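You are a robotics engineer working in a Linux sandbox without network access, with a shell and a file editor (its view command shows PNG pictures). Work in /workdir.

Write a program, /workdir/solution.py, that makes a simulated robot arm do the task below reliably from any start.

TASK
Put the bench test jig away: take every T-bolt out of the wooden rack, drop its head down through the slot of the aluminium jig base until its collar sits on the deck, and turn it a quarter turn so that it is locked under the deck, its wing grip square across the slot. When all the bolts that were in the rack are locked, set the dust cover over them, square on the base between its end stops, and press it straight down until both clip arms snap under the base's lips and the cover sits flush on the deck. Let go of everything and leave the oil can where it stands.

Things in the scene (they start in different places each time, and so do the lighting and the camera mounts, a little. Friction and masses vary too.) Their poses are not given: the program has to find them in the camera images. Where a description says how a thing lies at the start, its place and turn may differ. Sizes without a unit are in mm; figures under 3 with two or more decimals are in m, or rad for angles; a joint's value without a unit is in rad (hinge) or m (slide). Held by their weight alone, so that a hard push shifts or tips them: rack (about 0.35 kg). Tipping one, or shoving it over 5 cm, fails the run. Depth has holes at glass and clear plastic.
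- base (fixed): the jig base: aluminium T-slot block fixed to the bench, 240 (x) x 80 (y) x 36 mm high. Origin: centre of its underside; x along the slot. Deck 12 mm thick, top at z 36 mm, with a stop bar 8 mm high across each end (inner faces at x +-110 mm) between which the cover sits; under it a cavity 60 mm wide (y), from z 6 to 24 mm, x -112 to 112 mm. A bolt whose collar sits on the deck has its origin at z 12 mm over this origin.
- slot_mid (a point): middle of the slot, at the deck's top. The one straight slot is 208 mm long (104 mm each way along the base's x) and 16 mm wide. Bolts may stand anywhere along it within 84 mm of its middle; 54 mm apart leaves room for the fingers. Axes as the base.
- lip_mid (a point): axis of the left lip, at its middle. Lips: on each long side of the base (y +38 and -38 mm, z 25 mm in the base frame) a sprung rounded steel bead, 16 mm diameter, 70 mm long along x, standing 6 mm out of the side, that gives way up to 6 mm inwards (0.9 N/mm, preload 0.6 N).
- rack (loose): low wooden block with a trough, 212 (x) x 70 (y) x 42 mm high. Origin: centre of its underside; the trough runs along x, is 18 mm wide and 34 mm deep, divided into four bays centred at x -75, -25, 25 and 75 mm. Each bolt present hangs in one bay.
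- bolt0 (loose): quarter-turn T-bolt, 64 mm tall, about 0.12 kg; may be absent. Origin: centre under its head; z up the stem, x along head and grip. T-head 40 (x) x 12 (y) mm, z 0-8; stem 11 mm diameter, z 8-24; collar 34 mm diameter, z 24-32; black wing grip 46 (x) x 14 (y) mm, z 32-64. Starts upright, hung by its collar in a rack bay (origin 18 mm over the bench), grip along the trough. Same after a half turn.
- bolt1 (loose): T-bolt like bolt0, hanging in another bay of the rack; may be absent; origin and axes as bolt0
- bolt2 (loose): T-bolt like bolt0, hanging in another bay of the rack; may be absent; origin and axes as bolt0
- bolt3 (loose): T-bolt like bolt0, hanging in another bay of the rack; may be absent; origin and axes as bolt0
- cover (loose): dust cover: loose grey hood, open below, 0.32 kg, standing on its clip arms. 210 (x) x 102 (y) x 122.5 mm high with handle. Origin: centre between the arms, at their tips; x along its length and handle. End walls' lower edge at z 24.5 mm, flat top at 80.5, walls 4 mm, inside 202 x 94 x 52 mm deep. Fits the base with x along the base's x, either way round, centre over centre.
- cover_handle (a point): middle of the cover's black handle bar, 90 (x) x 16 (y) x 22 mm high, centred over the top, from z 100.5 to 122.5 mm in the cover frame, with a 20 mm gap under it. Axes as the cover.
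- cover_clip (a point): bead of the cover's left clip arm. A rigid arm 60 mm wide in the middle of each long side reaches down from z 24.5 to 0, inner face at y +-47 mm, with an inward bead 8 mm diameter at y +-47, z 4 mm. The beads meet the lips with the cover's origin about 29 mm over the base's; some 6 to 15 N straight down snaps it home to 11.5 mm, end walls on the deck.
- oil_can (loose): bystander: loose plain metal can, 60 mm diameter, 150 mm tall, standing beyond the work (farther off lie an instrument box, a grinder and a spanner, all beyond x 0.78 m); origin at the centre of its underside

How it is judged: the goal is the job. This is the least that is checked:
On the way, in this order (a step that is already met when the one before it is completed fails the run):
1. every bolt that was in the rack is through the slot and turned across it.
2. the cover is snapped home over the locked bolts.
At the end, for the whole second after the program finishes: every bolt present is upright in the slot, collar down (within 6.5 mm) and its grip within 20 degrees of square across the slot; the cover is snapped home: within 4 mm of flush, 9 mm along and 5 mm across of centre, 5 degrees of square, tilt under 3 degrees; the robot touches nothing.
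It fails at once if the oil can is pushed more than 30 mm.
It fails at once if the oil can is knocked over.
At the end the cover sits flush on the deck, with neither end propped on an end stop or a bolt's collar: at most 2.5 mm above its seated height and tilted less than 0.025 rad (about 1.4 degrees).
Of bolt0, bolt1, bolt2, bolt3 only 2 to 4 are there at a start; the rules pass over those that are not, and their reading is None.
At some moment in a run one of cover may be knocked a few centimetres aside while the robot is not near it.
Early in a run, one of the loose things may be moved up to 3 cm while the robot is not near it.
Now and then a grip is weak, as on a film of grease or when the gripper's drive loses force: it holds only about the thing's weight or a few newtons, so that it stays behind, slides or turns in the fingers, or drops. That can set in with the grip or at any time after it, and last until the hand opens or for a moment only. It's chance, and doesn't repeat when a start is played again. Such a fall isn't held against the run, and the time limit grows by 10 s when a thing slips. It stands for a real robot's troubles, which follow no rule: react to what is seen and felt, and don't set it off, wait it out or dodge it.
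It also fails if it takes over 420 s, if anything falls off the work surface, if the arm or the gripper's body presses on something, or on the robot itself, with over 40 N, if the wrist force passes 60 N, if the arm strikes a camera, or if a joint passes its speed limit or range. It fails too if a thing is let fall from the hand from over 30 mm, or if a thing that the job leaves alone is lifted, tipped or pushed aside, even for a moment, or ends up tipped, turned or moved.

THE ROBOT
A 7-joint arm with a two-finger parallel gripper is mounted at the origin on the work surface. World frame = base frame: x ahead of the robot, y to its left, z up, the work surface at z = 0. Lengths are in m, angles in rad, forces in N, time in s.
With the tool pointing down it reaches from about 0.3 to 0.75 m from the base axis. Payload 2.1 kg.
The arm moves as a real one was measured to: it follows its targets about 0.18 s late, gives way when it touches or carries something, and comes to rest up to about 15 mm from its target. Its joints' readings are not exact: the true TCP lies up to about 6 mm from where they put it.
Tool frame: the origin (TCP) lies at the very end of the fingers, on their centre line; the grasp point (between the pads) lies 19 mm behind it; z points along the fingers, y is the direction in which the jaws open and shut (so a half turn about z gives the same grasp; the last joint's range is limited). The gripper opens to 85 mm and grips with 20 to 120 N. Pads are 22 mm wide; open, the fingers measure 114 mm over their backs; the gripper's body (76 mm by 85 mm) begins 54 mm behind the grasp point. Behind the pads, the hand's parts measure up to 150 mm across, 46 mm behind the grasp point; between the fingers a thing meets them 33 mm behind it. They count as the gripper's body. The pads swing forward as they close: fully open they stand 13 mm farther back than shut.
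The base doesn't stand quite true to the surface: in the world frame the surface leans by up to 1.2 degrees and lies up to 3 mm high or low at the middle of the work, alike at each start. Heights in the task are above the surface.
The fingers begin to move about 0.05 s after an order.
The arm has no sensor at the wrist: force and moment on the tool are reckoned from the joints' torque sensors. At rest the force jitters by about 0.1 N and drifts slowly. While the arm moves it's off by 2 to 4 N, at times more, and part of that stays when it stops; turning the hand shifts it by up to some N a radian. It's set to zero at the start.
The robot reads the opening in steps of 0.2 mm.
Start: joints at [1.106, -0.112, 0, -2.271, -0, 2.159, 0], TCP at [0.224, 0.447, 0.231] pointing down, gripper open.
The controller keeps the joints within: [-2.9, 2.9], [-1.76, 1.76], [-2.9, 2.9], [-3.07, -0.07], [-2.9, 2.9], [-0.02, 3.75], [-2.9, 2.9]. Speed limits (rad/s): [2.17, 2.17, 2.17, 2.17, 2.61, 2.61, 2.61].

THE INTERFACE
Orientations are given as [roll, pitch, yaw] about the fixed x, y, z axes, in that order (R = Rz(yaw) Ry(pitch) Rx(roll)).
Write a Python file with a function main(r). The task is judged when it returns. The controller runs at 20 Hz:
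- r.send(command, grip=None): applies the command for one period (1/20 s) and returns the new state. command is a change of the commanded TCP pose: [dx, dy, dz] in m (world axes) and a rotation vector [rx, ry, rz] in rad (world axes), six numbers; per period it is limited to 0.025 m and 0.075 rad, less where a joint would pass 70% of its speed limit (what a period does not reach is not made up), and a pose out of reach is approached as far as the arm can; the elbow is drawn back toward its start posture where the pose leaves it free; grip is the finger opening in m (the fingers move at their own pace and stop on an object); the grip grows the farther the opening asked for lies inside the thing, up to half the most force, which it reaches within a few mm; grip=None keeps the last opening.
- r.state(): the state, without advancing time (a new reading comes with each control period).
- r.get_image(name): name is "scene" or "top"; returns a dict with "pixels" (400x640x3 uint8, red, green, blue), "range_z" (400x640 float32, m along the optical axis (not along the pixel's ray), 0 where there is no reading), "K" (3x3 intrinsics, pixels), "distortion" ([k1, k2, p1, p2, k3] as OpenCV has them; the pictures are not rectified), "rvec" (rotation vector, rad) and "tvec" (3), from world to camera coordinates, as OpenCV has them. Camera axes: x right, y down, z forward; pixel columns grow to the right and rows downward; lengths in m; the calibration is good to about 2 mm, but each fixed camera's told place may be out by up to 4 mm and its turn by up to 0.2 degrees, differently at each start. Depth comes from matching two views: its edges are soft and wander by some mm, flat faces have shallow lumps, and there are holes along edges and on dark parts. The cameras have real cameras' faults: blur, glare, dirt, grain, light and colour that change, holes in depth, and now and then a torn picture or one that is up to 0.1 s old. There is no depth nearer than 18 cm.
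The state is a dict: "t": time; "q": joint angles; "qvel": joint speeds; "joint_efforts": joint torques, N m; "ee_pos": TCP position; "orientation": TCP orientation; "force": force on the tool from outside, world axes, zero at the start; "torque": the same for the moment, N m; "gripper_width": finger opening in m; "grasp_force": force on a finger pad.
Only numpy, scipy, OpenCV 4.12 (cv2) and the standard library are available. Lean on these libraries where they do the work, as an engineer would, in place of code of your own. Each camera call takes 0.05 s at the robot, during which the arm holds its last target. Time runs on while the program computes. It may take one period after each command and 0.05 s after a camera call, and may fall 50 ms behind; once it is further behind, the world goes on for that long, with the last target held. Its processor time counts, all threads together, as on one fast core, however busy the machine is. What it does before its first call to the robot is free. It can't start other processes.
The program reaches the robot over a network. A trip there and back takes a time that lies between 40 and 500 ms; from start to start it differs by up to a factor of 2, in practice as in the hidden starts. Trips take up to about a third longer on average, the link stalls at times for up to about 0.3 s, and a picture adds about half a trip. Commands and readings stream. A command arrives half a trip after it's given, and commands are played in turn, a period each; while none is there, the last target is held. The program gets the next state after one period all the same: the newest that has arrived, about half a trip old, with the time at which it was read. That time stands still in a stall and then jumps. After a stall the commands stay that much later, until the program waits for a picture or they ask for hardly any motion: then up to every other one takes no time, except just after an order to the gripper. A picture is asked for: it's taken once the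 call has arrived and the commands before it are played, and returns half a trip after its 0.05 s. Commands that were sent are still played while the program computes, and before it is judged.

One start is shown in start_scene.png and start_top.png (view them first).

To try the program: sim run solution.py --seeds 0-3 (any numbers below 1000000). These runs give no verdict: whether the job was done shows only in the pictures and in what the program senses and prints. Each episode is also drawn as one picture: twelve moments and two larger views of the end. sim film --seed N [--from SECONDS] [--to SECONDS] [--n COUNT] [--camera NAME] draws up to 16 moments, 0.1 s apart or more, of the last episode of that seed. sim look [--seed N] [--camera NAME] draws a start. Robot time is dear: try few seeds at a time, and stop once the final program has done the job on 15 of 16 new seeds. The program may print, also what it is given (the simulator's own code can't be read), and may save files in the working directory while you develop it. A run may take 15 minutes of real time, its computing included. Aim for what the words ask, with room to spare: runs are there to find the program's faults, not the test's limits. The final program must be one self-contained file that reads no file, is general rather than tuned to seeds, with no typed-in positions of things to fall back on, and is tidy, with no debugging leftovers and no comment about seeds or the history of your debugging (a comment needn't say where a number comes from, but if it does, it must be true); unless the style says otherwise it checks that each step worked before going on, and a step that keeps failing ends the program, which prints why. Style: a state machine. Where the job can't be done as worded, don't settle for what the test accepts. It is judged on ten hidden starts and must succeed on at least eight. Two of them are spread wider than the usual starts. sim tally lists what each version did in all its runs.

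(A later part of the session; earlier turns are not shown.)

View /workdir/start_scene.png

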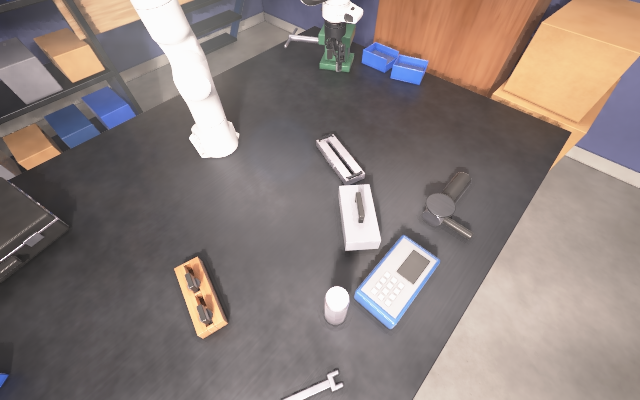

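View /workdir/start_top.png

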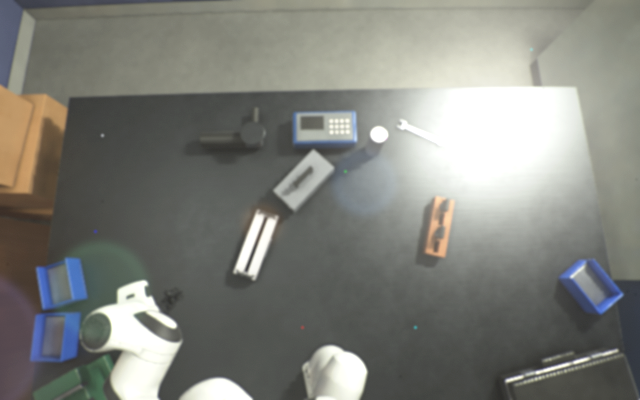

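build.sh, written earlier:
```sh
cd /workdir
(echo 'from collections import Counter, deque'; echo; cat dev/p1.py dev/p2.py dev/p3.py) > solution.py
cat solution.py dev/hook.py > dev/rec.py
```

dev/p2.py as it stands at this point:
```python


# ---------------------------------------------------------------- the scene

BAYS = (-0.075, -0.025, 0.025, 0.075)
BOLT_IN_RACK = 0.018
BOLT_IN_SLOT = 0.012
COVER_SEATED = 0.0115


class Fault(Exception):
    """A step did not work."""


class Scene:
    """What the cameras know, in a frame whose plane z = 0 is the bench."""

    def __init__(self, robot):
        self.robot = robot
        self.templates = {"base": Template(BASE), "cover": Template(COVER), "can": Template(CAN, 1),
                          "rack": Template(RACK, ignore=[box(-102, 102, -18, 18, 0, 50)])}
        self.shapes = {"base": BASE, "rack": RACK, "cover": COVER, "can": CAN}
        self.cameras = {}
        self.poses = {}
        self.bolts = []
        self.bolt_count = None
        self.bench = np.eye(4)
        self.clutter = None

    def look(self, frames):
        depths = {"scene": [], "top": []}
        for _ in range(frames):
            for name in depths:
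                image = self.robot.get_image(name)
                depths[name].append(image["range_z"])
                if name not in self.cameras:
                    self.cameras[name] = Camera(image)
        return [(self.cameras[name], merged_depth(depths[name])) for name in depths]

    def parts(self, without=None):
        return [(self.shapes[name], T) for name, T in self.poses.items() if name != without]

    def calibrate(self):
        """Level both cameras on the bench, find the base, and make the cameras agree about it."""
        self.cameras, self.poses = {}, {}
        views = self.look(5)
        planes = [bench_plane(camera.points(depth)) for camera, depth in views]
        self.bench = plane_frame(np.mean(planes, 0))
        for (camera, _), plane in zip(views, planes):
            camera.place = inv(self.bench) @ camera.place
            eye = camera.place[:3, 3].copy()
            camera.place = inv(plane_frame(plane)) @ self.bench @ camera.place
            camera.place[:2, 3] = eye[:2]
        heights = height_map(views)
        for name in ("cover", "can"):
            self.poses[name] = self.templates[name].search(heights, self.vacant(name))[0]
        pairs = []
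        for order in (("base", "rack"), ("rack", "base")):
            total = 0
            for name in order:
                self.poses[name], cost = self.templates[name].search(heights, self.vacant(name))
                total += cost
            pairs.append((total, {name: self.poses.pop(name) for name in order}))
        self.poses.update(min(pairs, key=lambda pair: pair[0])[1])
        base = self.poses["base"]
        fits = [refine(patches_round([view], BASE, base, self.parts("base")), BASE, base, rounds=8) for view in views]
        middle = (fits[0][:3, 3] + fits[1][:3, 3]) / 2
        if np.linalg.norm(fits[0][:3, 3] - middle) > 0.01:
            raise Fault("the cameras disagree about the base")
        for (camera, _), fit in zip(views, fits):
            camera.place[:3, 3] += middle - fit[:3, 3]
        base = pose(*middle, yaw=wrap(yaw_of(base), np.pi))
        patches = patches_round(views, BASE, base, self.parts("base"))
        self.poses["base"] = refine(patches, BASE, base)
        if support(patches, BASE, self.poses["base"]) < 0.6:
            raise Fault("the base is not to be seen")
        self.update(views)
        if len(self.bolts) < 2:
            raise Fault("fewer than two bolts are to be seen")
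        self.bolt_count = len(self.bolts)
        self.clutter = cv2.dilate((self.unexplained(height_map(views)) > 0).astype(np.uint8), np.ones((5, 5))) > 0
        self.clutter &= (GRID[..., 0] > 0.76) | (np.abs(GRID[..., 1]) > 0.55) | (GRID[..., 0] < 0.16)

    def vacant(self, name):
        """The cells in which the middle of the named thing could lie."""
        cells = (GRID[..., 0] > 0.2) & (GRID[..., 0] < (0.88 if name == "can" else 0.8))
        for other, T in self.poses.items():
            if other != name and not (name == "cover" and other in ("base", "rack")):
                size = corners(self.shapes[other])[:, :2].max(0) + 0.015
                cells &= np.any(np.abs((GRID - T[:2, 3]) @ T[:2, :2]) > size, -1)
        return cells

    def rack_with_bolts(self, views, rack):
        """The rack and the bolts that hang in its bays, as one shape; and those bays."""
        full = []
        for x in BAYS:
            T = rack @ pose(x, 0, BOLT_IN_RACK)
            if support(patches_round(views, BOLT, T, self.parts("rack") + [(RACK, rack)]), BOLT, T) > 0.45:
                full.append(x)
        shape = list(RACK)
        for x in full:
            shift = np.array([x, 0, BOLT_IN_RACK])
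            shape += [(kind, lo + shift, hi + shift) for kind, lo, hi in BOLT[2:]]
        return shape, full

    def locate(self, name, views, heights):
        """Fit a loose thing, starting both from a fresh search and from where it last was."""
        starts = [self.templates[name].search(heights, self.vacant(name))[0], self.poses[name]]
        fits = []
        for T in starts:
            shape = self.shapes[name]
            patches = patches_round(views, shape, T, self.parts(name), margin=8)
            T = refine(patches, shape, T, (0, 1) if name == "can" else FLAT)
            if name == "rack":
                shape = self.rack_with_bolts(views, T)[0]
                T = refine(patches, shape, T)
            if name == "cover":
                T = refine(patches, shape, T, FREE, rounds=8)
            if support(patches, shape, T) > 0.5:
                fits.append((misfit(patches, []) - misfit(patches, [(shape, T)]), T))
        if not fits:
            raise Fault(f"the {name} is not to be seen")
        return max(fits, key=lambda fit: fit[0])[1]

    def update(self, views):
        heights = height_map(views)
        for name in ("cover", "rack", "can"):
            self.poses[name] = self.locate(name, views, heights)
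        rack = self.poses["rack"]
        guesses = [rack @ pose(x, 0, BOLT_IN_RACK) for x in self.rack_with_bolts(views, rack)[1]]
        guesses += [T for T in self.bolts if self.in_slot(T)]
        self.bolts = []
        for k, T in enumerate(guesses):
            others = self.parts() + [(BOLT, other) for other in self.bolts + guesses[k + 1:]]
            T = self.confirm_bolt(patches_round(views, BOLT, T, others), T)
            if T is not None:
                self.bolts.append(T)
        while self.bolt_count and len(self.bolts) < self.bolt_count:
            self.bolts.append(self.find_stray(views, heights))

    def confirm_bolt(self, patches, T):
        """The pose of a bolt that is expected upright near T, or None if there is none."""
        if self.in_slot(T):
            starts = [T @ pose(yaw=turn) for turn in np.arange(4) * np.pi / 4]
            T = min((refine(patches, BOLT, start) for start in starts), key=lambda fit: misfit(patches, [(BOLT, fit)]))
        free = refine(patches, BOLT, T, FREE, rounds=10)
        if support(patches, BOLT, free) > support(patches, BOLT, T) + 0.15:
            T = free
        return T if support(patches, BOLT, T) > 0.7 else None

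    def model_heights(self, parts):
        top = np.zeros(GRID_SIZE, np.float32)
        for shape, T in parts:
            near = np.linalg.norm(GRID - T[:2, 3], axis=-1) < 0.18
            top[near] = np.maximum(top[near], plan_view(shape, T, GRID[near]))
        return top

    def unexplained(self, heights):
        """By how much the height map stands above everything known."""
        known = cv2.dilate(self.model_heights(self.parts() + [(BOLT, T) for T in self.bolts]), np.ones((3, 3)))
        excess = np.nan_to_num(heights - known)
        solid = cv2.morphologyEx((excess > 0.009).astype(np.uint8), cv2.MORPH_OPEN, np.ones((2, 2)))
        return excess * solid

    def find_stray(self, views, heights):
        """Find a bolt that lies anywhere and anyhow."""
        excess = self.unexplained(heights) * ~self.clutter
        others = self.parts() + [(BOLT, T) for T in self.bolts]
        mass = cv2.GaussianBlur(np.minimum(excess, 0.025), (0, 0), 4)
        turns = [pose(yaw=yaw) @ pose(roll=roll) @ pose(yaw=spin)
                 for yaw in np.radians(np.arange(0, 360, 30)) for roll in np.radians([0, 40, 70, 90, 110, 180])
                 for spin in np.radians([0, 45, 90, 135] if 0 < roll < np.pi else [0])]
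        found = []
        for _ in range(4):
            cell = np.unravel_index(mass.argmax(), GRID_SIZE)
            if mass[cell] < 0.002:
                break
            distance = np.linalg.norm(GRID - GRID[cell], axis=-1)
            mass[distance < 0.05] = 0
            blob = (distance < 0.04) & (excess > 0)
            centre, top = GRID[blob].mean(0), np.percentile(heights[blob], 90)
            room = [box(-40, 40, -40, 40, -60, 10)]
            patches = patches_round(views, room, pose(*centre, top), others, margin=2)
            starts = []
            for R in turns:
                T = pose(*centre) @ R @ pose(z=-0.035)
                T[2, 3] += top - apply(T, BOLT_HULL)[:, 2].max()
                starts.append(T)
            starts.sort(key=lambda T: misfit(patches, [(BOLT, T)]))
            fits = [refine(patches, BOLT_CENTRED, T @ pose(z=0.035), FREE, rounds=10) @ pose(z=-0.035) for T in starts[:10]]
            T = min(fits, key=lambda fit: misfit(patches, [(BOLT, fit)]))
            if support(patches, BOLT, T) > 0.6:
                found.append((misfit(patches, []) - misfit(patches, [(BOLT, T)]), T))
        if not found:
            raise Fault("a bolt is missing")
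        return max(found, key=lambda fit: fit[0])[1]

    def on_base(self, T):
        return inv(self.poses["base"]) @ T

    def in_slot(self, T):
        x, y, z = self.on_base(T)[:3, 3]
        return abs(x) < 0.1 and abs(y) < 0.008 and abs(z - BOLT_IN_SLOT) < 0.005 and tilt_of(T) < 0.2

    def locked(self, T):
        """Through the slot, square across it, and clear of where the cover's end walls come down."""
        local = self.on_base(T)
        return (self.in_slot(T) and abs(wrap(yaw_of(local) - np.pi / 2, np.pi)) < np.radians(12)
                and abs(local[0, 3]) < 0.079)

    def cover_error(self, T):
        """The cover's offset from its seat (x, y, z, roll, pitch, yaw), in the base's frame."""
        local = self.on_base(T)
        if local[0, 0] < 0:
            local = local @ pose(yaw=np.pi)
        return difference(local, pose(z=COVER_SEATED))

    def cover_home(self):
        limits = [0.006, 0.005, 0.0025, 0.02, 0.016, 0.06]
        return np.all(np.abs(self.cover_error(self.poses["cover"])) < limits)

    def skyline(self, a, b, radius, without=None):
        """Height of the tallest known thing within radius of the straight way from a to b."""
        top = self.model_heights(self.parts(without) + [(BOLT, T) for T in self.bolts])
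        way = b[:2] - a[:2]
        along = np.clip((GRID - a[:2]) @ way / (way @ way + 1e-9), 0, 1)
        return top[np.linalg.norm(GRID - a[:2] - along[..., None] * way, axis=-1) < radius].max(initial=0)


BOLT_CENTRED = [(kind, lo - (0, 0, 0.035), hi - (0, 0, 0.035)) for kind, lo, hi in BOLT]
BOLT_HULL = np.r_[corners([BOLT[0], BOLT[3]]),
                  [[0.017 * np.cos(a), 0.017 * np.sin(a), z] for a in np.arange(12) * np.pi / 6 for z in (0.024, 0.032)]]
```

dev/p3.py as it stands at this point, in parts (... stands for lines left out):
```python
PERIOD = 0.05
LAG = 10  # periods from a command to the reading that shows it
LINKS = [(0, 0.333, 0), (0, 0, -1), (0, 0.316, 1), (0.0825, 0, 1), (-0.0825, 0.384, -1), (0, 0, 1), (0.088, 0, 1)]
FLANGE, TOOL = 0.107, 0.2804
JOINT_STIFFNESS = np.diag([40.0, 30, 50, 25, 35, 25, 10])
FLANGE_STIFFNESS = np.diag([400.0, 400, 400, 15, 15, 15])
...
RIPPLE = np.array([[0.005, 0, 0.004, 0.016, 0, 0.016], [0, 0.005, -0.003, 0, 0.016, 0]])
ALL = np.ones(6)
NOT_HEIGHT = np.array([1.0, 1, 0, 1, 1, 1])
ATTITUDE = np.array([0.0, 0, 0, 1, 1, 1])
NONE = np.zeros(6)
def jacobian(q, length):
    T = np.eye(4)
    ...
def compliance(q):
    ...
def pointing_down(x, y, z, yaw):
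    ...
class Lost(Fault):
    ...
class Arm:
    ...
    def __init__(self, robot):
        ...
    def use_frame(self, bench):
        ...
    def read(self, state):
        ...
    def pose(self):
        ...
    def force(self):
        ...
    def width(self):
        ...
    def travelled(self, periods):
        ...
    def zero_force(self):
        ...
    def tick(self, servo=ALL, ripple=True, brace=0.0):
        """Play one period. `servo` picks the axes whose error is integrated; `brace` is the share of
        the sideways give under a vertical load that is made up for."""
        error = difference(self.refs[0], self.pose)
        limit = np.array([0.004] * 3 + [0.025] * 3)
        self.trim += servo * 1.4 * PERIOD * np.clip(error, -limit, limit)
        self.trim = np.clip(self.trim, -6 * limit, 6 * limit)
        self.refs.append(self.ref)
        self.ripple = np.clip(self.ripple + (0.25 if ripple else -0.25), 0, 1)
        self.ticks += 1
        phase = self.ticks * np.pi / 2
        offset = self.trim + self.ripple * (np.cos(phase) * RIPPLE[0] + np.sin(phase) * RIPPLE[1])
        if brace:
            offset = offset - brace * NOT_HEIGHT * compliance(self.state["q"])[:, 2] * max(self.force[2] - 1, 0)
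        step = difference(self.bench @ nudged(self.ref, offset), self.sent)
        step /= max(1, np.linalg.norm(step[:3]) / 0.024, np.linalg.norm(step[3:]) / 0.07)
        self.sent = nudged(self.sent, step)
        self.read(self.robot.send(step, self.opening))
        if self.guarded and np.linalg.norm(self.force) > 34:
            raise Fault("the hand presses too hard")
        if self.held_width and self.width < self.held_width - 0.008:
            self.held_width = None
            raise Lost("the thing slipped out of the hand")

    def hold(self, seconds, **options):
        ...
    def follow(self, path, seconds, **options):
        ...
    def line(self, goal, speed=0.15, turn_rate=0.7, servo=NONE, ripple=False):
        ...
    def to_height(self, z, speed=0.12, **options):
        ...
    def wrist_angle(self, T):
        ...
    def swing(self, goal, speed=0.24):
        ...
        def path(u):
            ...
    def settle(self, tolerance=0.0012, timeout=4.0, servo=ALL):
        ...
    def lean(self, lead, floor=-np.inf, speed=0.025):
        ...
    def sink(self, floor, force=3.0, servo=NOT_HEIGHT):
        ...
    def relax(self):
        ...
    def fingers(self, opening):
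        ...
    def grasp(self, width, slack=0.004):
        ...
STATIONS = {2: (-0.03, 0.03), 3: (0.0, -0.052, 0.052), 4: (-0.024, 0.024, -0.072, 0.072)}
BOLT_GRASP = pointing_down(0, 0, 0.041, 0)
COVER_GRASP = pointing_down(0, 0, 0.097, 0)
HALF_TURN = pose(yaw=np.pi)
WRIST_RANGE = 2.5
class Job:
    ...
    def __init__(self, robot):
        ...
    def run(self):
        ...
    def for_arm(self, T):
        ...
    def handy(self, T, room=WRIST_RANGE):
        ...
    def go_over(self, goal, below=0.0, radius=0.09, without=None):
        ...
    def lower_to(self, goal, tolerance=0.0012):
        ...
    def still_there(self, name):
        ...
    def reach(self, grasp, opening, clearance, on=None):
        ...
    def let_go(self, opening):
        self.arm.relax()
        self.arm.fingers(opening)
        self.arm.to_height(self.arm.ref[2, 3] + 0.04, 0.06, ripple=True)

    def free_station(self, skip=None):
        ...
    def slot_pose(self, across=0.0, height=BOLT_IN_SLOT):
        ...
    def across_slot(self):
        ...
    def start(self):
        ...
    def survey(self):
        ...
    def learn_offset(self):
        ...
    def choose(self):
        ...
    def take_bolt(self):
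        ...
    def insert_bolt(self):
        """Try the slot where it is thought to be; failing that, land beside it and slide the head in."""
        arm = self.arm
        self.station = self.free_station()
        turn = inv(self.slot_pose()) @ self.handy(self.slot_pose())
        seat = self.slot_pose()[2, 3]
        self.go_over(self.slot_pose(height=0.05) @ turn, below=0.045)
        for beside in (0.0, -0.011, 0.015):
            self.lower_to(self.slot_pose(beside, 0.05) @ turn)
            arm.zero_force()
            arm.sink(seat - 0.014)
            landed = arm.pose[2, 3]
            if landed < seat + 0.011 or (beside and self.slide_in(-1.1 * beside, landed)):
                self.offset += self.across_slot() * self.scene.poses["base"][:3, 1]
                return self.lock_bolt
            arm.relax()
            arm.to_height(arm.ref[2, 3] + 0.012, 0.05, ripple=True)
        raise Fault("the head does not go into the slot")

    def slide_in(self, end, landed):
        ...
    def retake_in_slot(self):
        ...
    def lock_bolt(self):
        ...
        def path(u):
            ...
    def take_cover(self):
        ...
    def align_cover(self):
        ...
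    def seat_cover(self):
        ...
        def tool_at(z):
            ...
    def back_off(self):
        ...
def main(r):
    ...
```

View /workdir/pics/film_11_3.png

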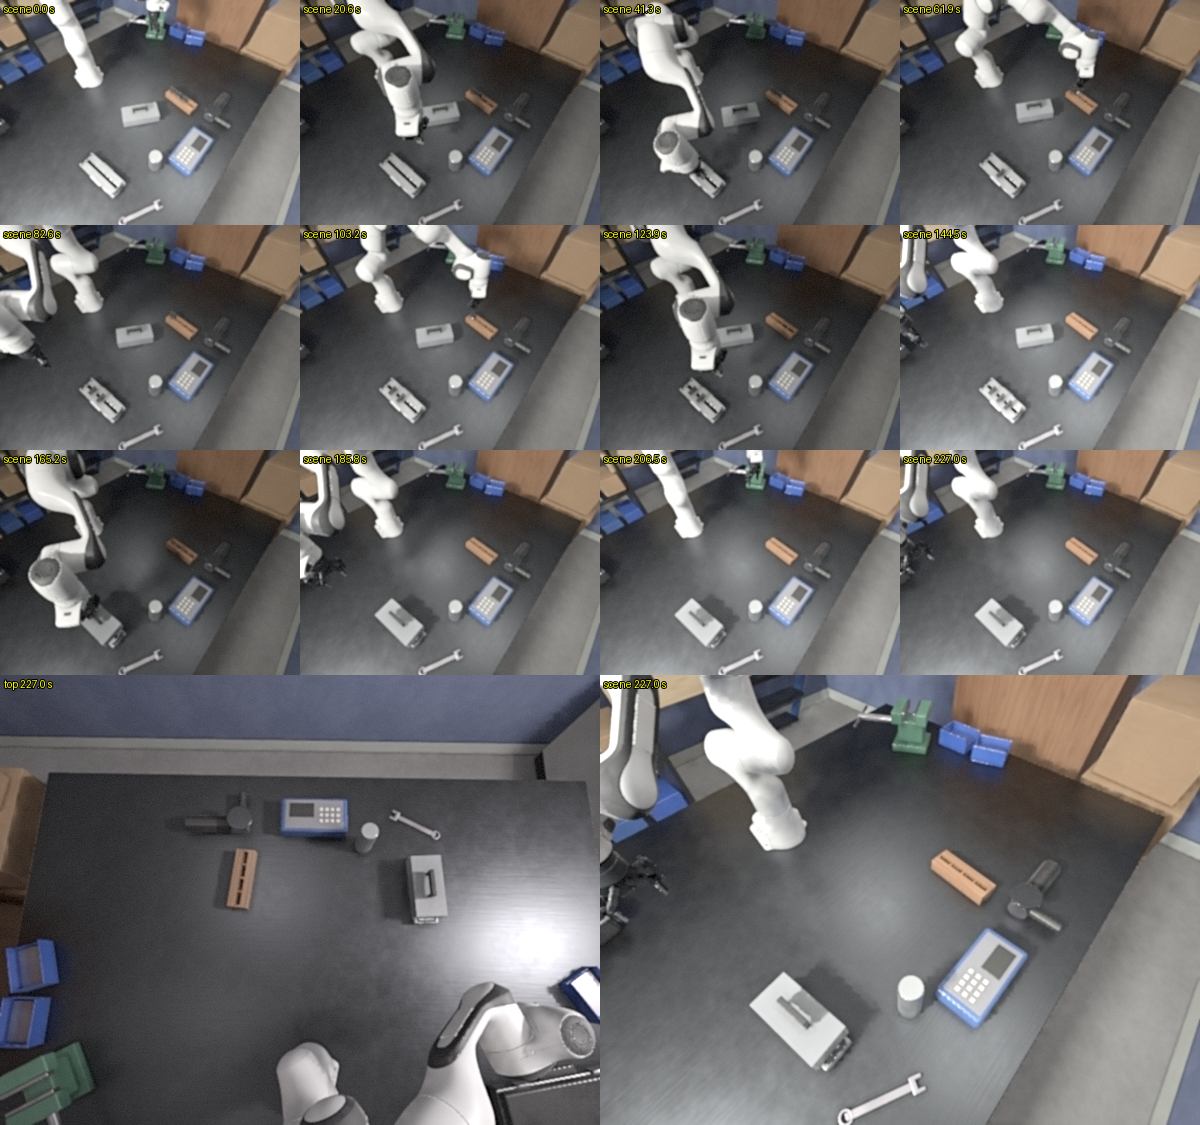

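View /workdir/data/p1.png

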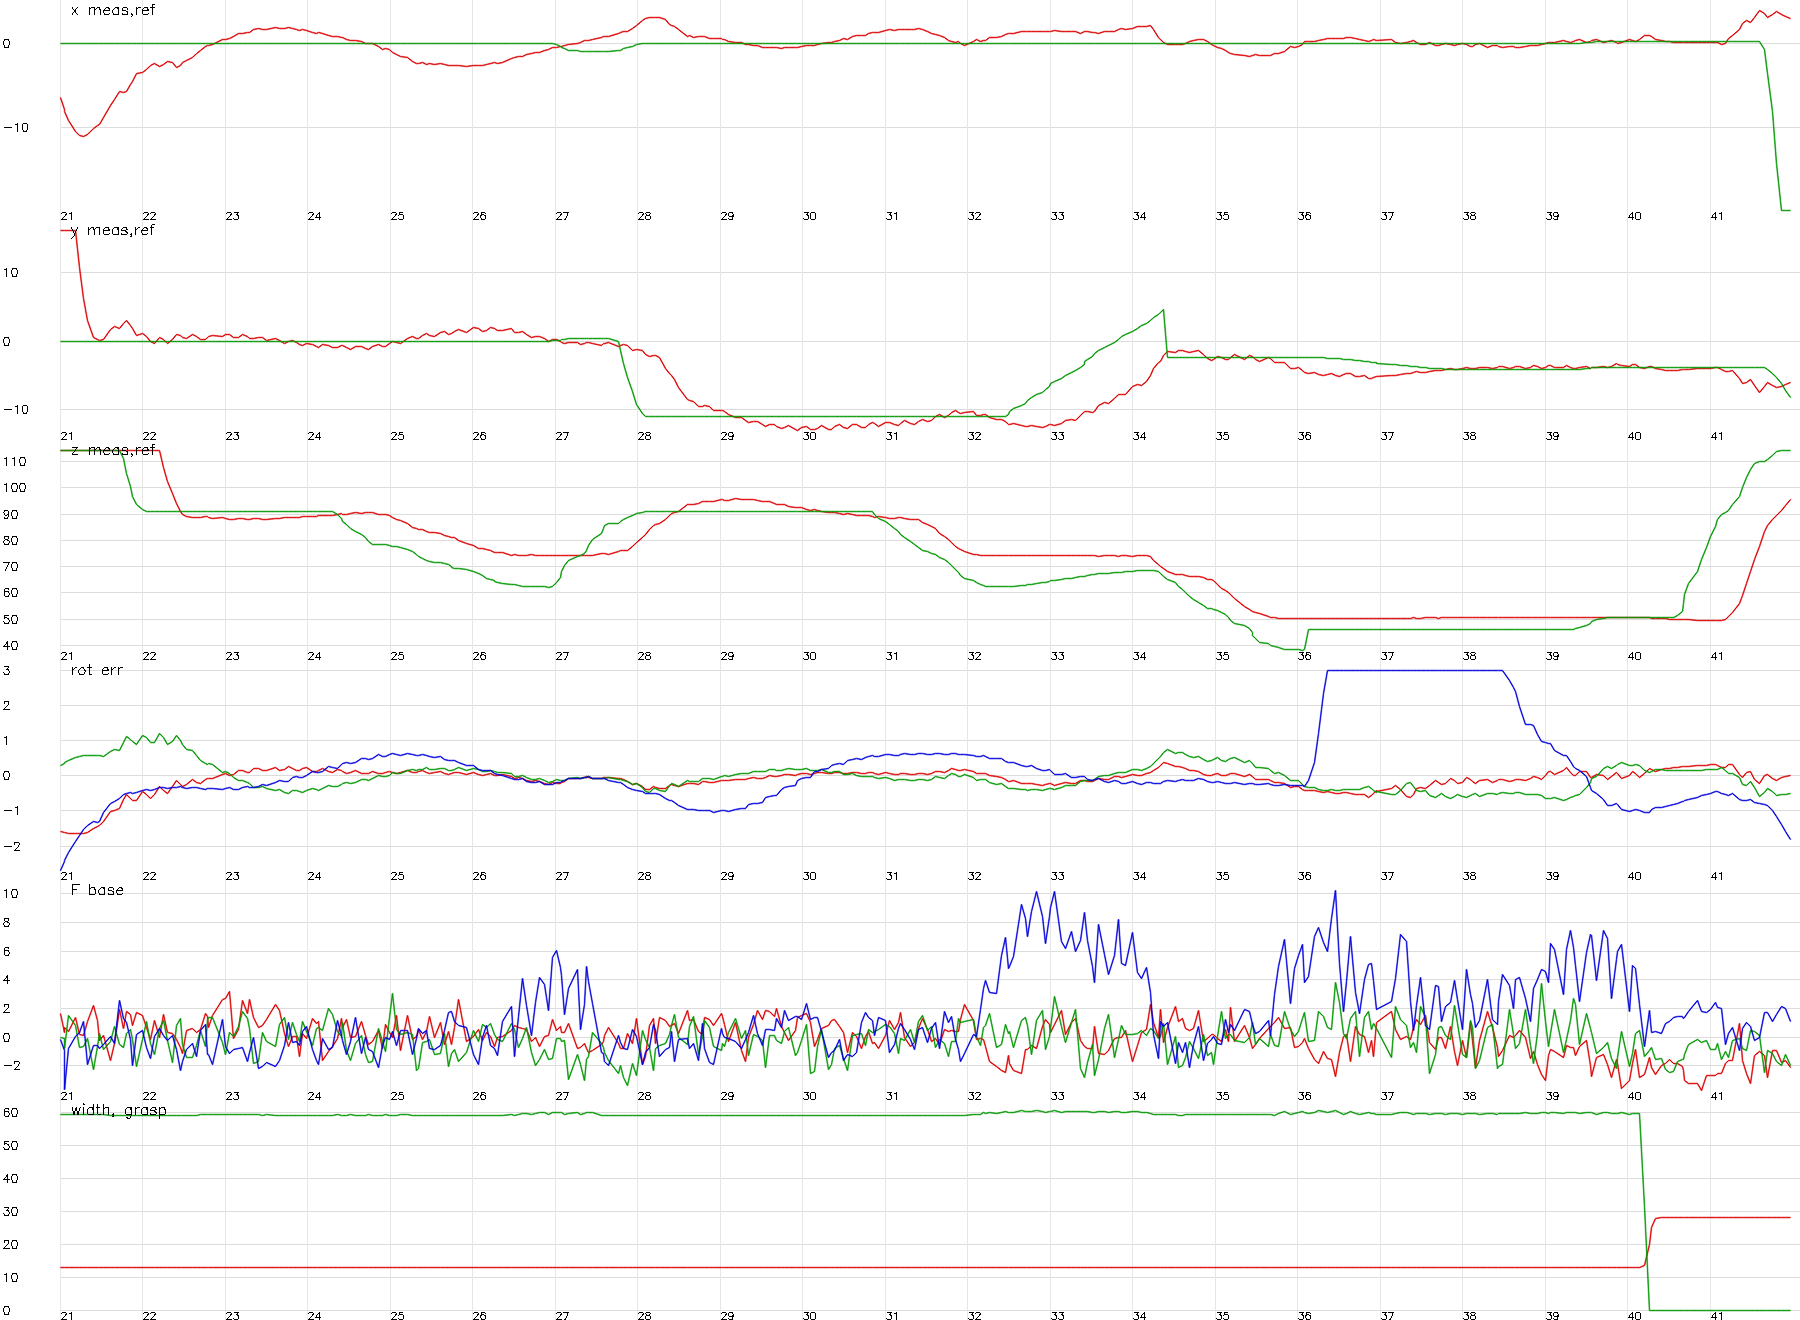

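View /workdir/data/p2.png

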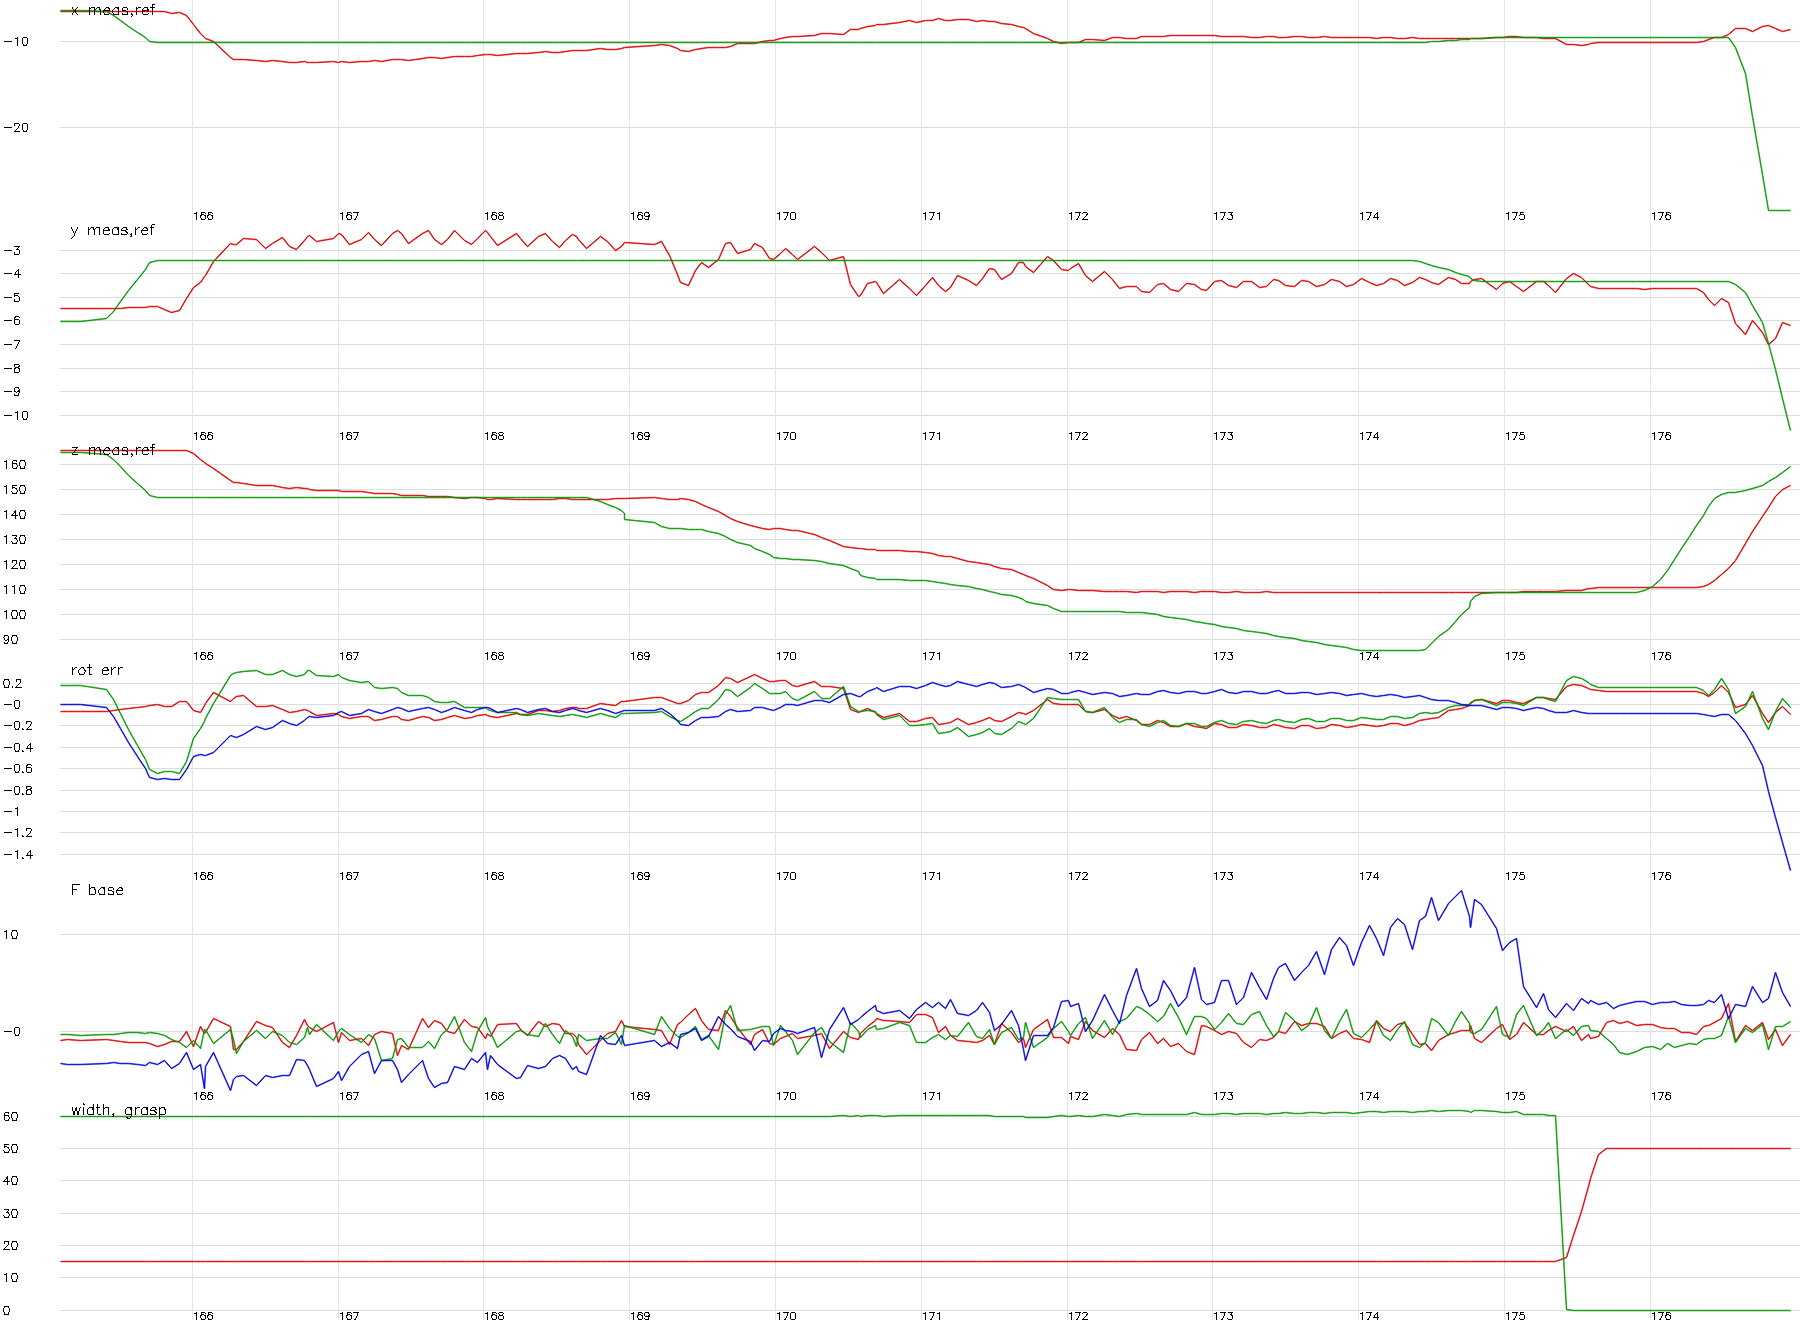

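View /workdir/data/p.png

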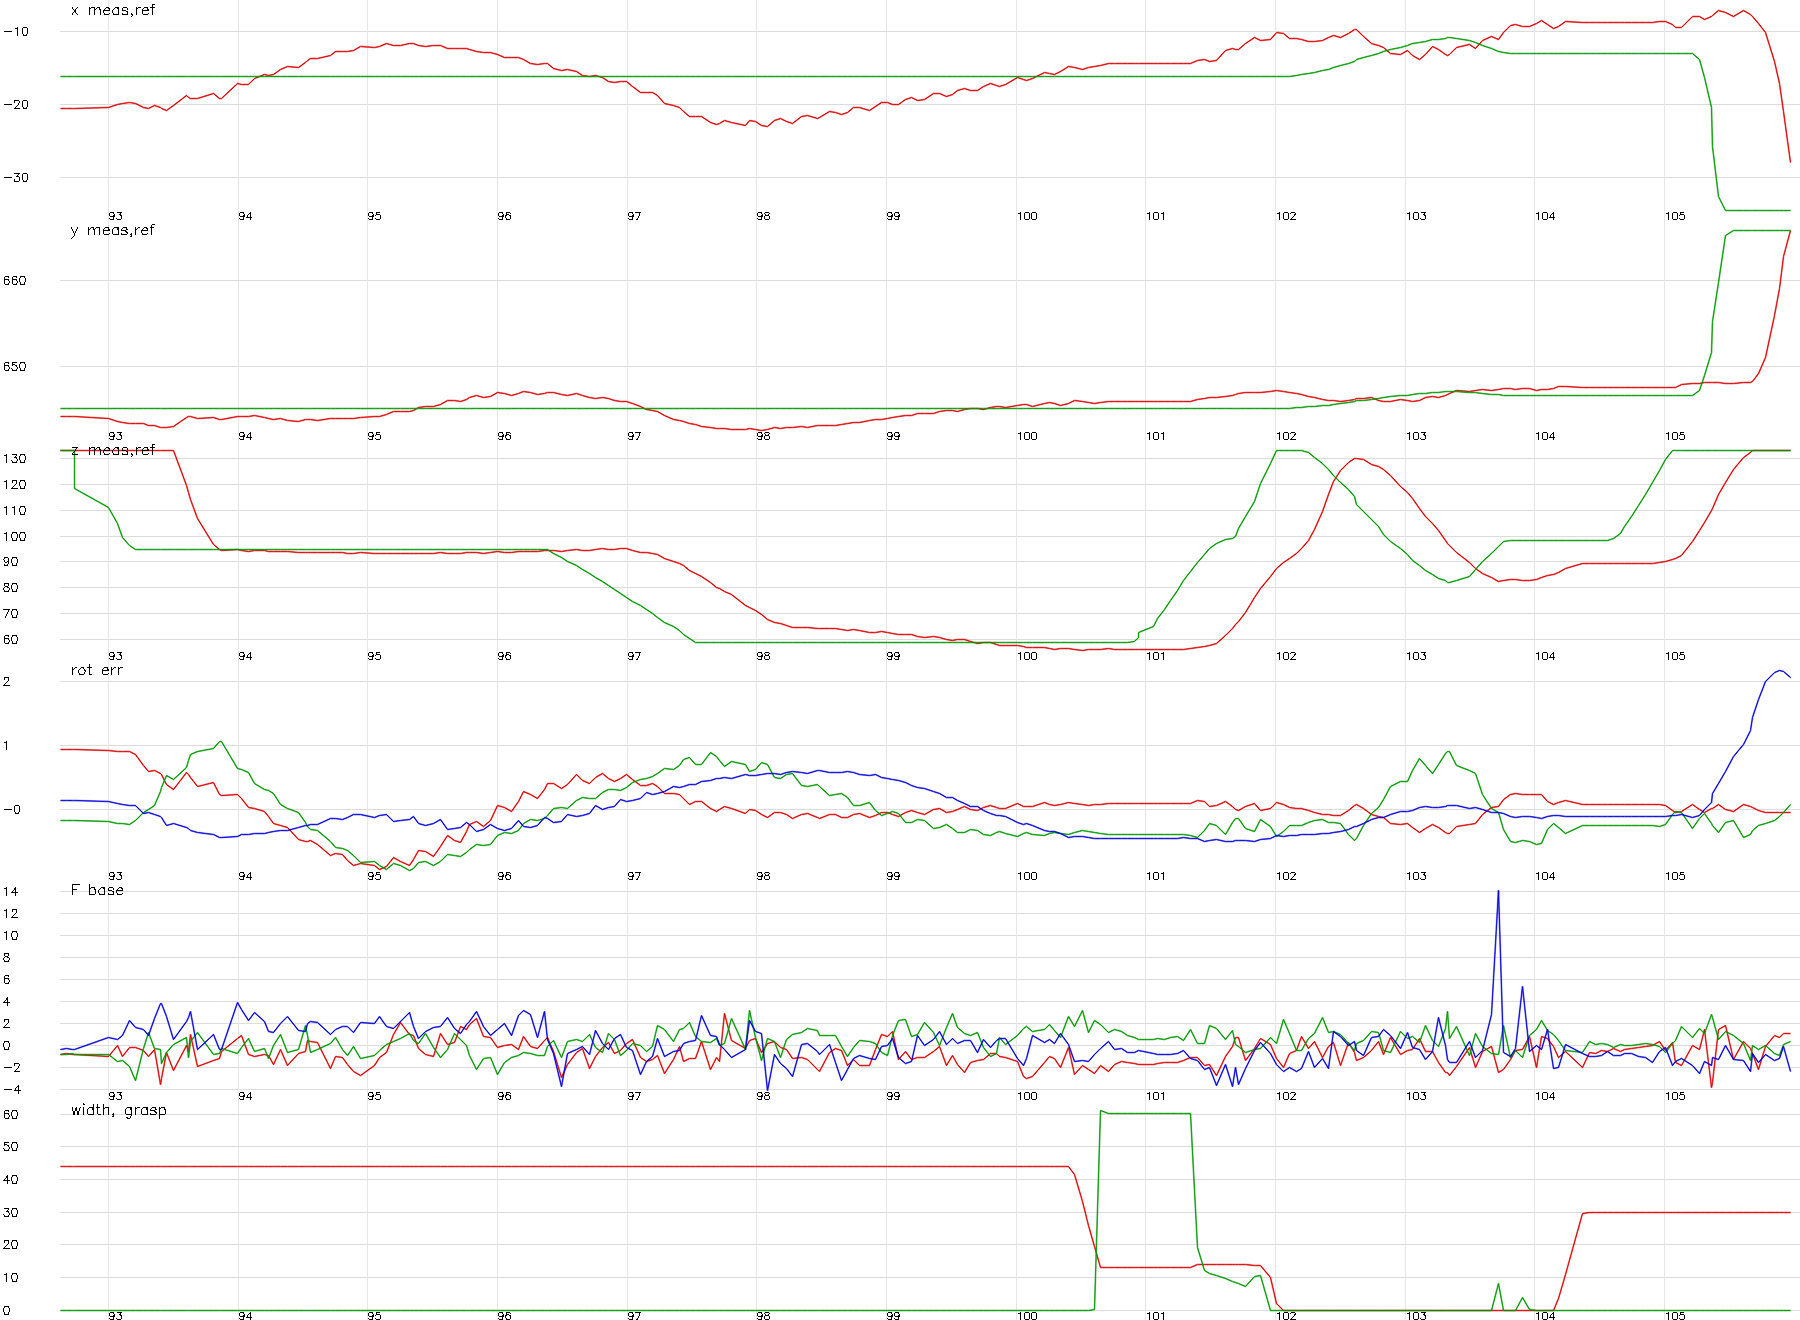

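```bash
cd /workdir; python3 - <<'E'
s=open('dev/p2.py').read()
s=s.replace('''        rack = self.poses["rack"]
        guesses =''','''        if self.covered():
            return
        rack = self.poses["rack"]
        guesses =''')
s=s.replace('''    def cover_home(self):''','''    def covered(self):
        """Whether the cover stands on the base, where it hides bolts that were seen to be locked."""
        x, y, _ = self.on_base(self.poses["cover"])[:3, 3]
        return abs(x) < 0.17 and abs(y) < 0.075 and bool(self.bolts) and all(map(self.locked, self.bolts))

    def cover_home(self):''')
open('dev/p2.py','w').write(s)
s=open('dev/p3.py').read()
s=s.replace('''        error = difference(self.refs[0], self.pose)
        limit = np.array([0.004] * 3 + [0.025] * 3)
        self.trim += servo * 1.4 * PERIOD * np.clip(error, -limit, limit)
        self.trim = np.clip(self.trim, -6 * limit, 6 * limit)
''','''        limit = np.array([0.004] * 3 + [0.025] * 3)
        error = servo * np.clip(difference(self.refs[0], self.pose), -limit, limit)
        self.trim = np.clip(self.trim + 1.2 * PERIOD * error, -6 * limit, 6 * limit)
''')
s=s.replace("offset = self.trim + self.ripple","offset = self.trim + 0.9 * error + self.ripple")
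s=s.replace('''        arm.relax()
        if arm.held_width:
            arm.sink(0.0)''','''        if np.linalg.norm(arm.force) < 8:
            arm.hold(0.8, servo=NONE)
        arm.relax()
        if arm.held_width:
            arm.sink(0.0)''')
open('dev/p3.py','w').write(s)
s=open('dev/hook.py').read()
s=s.replace("    print(fn)\n","""    print(fn)
    last=0
    for a,c in zip(_LOG,_LOG[1:]):
        if a[6]>40 and c[6]<=40 and c[5]<a[5]+0.0015 and all(l[5]<0.018 for l in _LOG if c[0]<=l[0]<c[0]+0.3): print('   WEAK at',c[0],[(round(l[5]/MM),round(l[6])) for l in _LOG if c[0]<=l[0]<c[0]+2][::2])
""")
open('dev/hook.py','w').write(s)
E
sh dev/build.sh; time sim run dev/rec.py --seeds 4-7 | grep -v ' choose$'
```

```text
seed 4: ran (188.0 s, 10.96 s of it while the program computed)
  peaks (forces smoothed over 0.04 s; joint_speed as a share of its limit): {'wrist_N': 11.1, 'joint_speed': 0.49}
  printed:
       0.0 s  start
          # (546,-341,18 t0) (503,-316,18 t0) (460,-290,18 t0) off [0. 0.] 
    3 bolts
       7.4 s  take_bolt
      21.2 s  insert_bolt
      42.2 s  lock_bolt
      47.3 s  survey
          # (546,-342,18 t0) (503,-316,18 t0) slot(-2,-1,12|95) off [-1.3 -4.5] 
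      49.8 s  take_bolt
      68.2 s  insert_bolt
      80.5 s  lock_bolt
      85.7 s  survey
          # (548,-343,18 t0) slot(-3,-1,12|93) slot(-52,-1,12|87) off [ 0.7 -5. ] 
      88.0 s  take_bolt
     105.6 s  insert_bolt
     117.8 s  lock_bolt
     123.0 s  survey
          # slot(-3,-1,12|94) slot(-52,-0,12|87) slot(53,1,12|90) off [ 1.3 -4.6] 
     125.6 s  take_cover
     141.5 s  align_cover
     141.7 s  align_cover failed: the thing slipped out of the hand
     141.7 s  back_off
     144.7 s  survey
          # slot(-3,-0,12|95) slot(-52,1,12|89) slot(53,0,12|88) off [ 2.  -4.8] 
     146.2 s  take_cover
     161.2 s  align_cover
     171.2 s  seat_cover
    cover off its seat by [ 2.5  0.4 -1.   2.2 -4.3 -1. ]
     180.7 s  survey
          # slot(-3,-0,12|95) slot(-52,1,12|89) slot(53,0,12|88) off [ 2.  -4.8] cover [ 3.3 -0.5 -0.4  5.2 -2.8 -8.3]
    the bolts are locked and the cover is home
    data/run_53_11.pkl
       WEAK at 140.6167 [(16, 17), (16, 12), (16, 12), (16, 12), (16, 12), (16, 11), (16, 11), (16, 11), (16, 9), (16, 12), (13, 1), (0, 0), (0, 0), (0, 0), (0, 0), (0, 0), (0, 0), (0, 0), (0, 0), (0, 0)]
seed 5: ran (214.12 s, 13.47 s of it while the program computed)
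  peaks (forces smoothed over 0.04 s; joint_speed as a share of its limit): {'wrist_N': 10.11, 'joint_speed': 0.64}
  printed:
       0.0 s  start
          # (617,72,18 t0) (568,80,18 t0) (519,89,18 t0) (470,98,18 t0) off [0. 0.] 
    4 bolts
       7.9 s  take_bolt
      19.7 s  insert_bolt
      29.6 s  lock_bolt
      34.8 s  survey
          # (617,71,18 t0) (519,89,18 t0) (470,98,18 t0) slot(-24,1,12|89) off [0. 0.] 
      37.1 s  take_bolt
      52.6 s  insert_bolt
      64.0 s  lock_bolt
      69.3 s  survey
          # (519,89,18 t0) (469,98,18 t0) slot(-24,1,12|90) slot(25,2,12|93) off [0.6 0.4] 
      71.8 s  take_bolt
      86.8 s  insert_bolt
      96.0 s  lock_bolt
     101.3 s  survey
          # (470,98,18 t0) slot(-24,1,12|94) slot(25,1,12|92) slot(-71,3,12|91) off [0.6 0.5] 
     103.4 s  take_bolt
     118.4 s  insert_bolt
     136.7 s  lock_bolt
     141.9 s  survey
          # slot(-24,1,12|93) slot(25,2,12|93) slot(-72,2,12|95) slot(71,1,12|91) off [ 0.9 -1.8] 
     144.6 s  take_cover
     161.7 s  align_cover
     162.2 s  align_cover failed: the thing slipped out of the hand
     162.2 s  back_off
     165.4 s  survey
          # slot(-23,1,12|88) slot(25,2,12|92) slot(-72,2,12|95) slot(72,0,12|91) off [ 1.6 -1.9] 
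     166.9 s  take_cover
     181.1 s  align_cover
     194.2 s  seat_cover
    cover off its seat by [ 1.9  0.6  0.4  0.4 -1.9  2.5]
     206.5 s  survey
          # slot(-23,1,12|88) slot(25,2,12|92) slot(-72,2,12|95) slot(72,0,12|91) off [ 1.6 -1.9] cover [ 3.  -0.5 -0.5 -1.5 -2.4 11.5]
    the bolts are locked and the cover is home
    data/run_61_21.pkl
       WEAK at 160.725 [(16, 26), (16, 23), (16, 23), (16, 23), (16, 23), (16, 23), (16, 23), (16, 22), (16, 21), (16, 20), (16, 17), (15, 23), (15, 23), (15, 23), (8, 0), (0, 0), (0, 0), (0, 0), (0, 0), (0, 0)]
seed 6: ran (136.77 s, 9.41 s of it while the program computed)
  peaks (forces smoothed over 0.04 s; joint_speed as a share of its limit): {'wrist_N': 11.16, 'joint_speed': 0.46}
  printed:
       0.0 s  start
          # (578,-130,18 t0) (480,-113,18 t0) off [0. 0.] 
    2 bolts
       6.1 s  take_bolt
      14.6 s  take_bolt failed: bad grasp: 26.9 mm, 0 N
      14.6 s  back_off
      17.9 s  survey
          # (578,-130,18 t0) (489,-111,17 t8) off [0. 0.] 
      20.1 s  take_bolt
      33.7 s  insert_bolt
      53.2 s  lock_bolt
      58.2 s  survey
          # (578,-129,18 t0) slot(-34,-0,12|88) off [-0.5 -4.9] 
      60.1 s  take_bolt
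      74.3 s  insert_bolt
      85.9 s  lock_bolt
      91.0 s  survey
          # slot(-35,1,12|90) slot(31,-3,12|91) off [ 1.5 -5.1] 
      93.1 s  take_cover
     107.7 s  align_cover
     118.7 s  seat_cover
    cover off its seat by [ 0.5  0.8  0.2  2.3 -1.  -1.4]
     130.6 s  survey
          # slot(-35,1,12|90) slot(31,-3,12|91) off [ 1.2 -5.1] cover [  0.2  -0.8  -0.4 -16.6   7.6  -6.2]
    the bolts are locked and the cover is home
    data/run_55_36.pkl
seed 7: ran (165.99 s, 9.63 s of it while the program computed)
  peaks (forces smoothed over 0.04 s; joint_speed as a share of its limit): {'wrist_N': 10.45, 'joint_speed': 0.48}
  printed:
       0.0 s  start
          # (486,-302,18 t0) (436,-299,18 t0) (386,-296,18 t0) off [0. 0.] 
    3 bolts
       7.3 s  take_bolt
      22.6 s  insert_bolt
      44.4 s  lock_bolt
      49.6 s  survey
          # (486,-301,18 t0) (386,-295,18 t0) slot(-2,-2,12|89) off [-0.7 -3.3] 
      51.3 s  take_bolt
      67.7 s  insert_bolt
      81.2 s  lock_bolt
      86.2 s  survey
          # (486,-302,18 t0) slot(-1,-1,12|91) slot(-52,1,12|91) off [ 1.1 -2.4] 
      87.8 s  take_bolt
     103.8 s  insert_bolt
     117.2 s  lock_bolt
     122.3 s  survey
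          # slot(-2,-2,12|89) slot(-52,0,12|89) slot(54,4,12|88) off [ 1.7 -2.3] 
     124.3 s  take_cover
     140.7 s  align_cover
     150.2 s  seat_cover
    cover off its seat by [ 1.8  1.5 -0.4  3.1 -3.3 -0.2]
     159.4 s  survey
          # slot(-2,-2,12|89) slot(-52,0,12|89) slot(54,4,12|88) off [ 1.8 -2.3] cover [2.3 1.4 0.2 3.  1.4 0.7]
    the bolts are locked and the cover is home
    data/run_45_30.pkl
seed 4 drawn, picture: /workdir/pics/film_15_4.png
seed 5 drawn, picture: /workdir/pics/film_15_5.png
seed 6 drawn, picture: /workdir/pics/film_15_6.png
seed 7 drawn, picture: /workdir/pics/film_15_7.png
4 run

real	3m55.939s
user	0m0.017s
sys	0m0.017s
```

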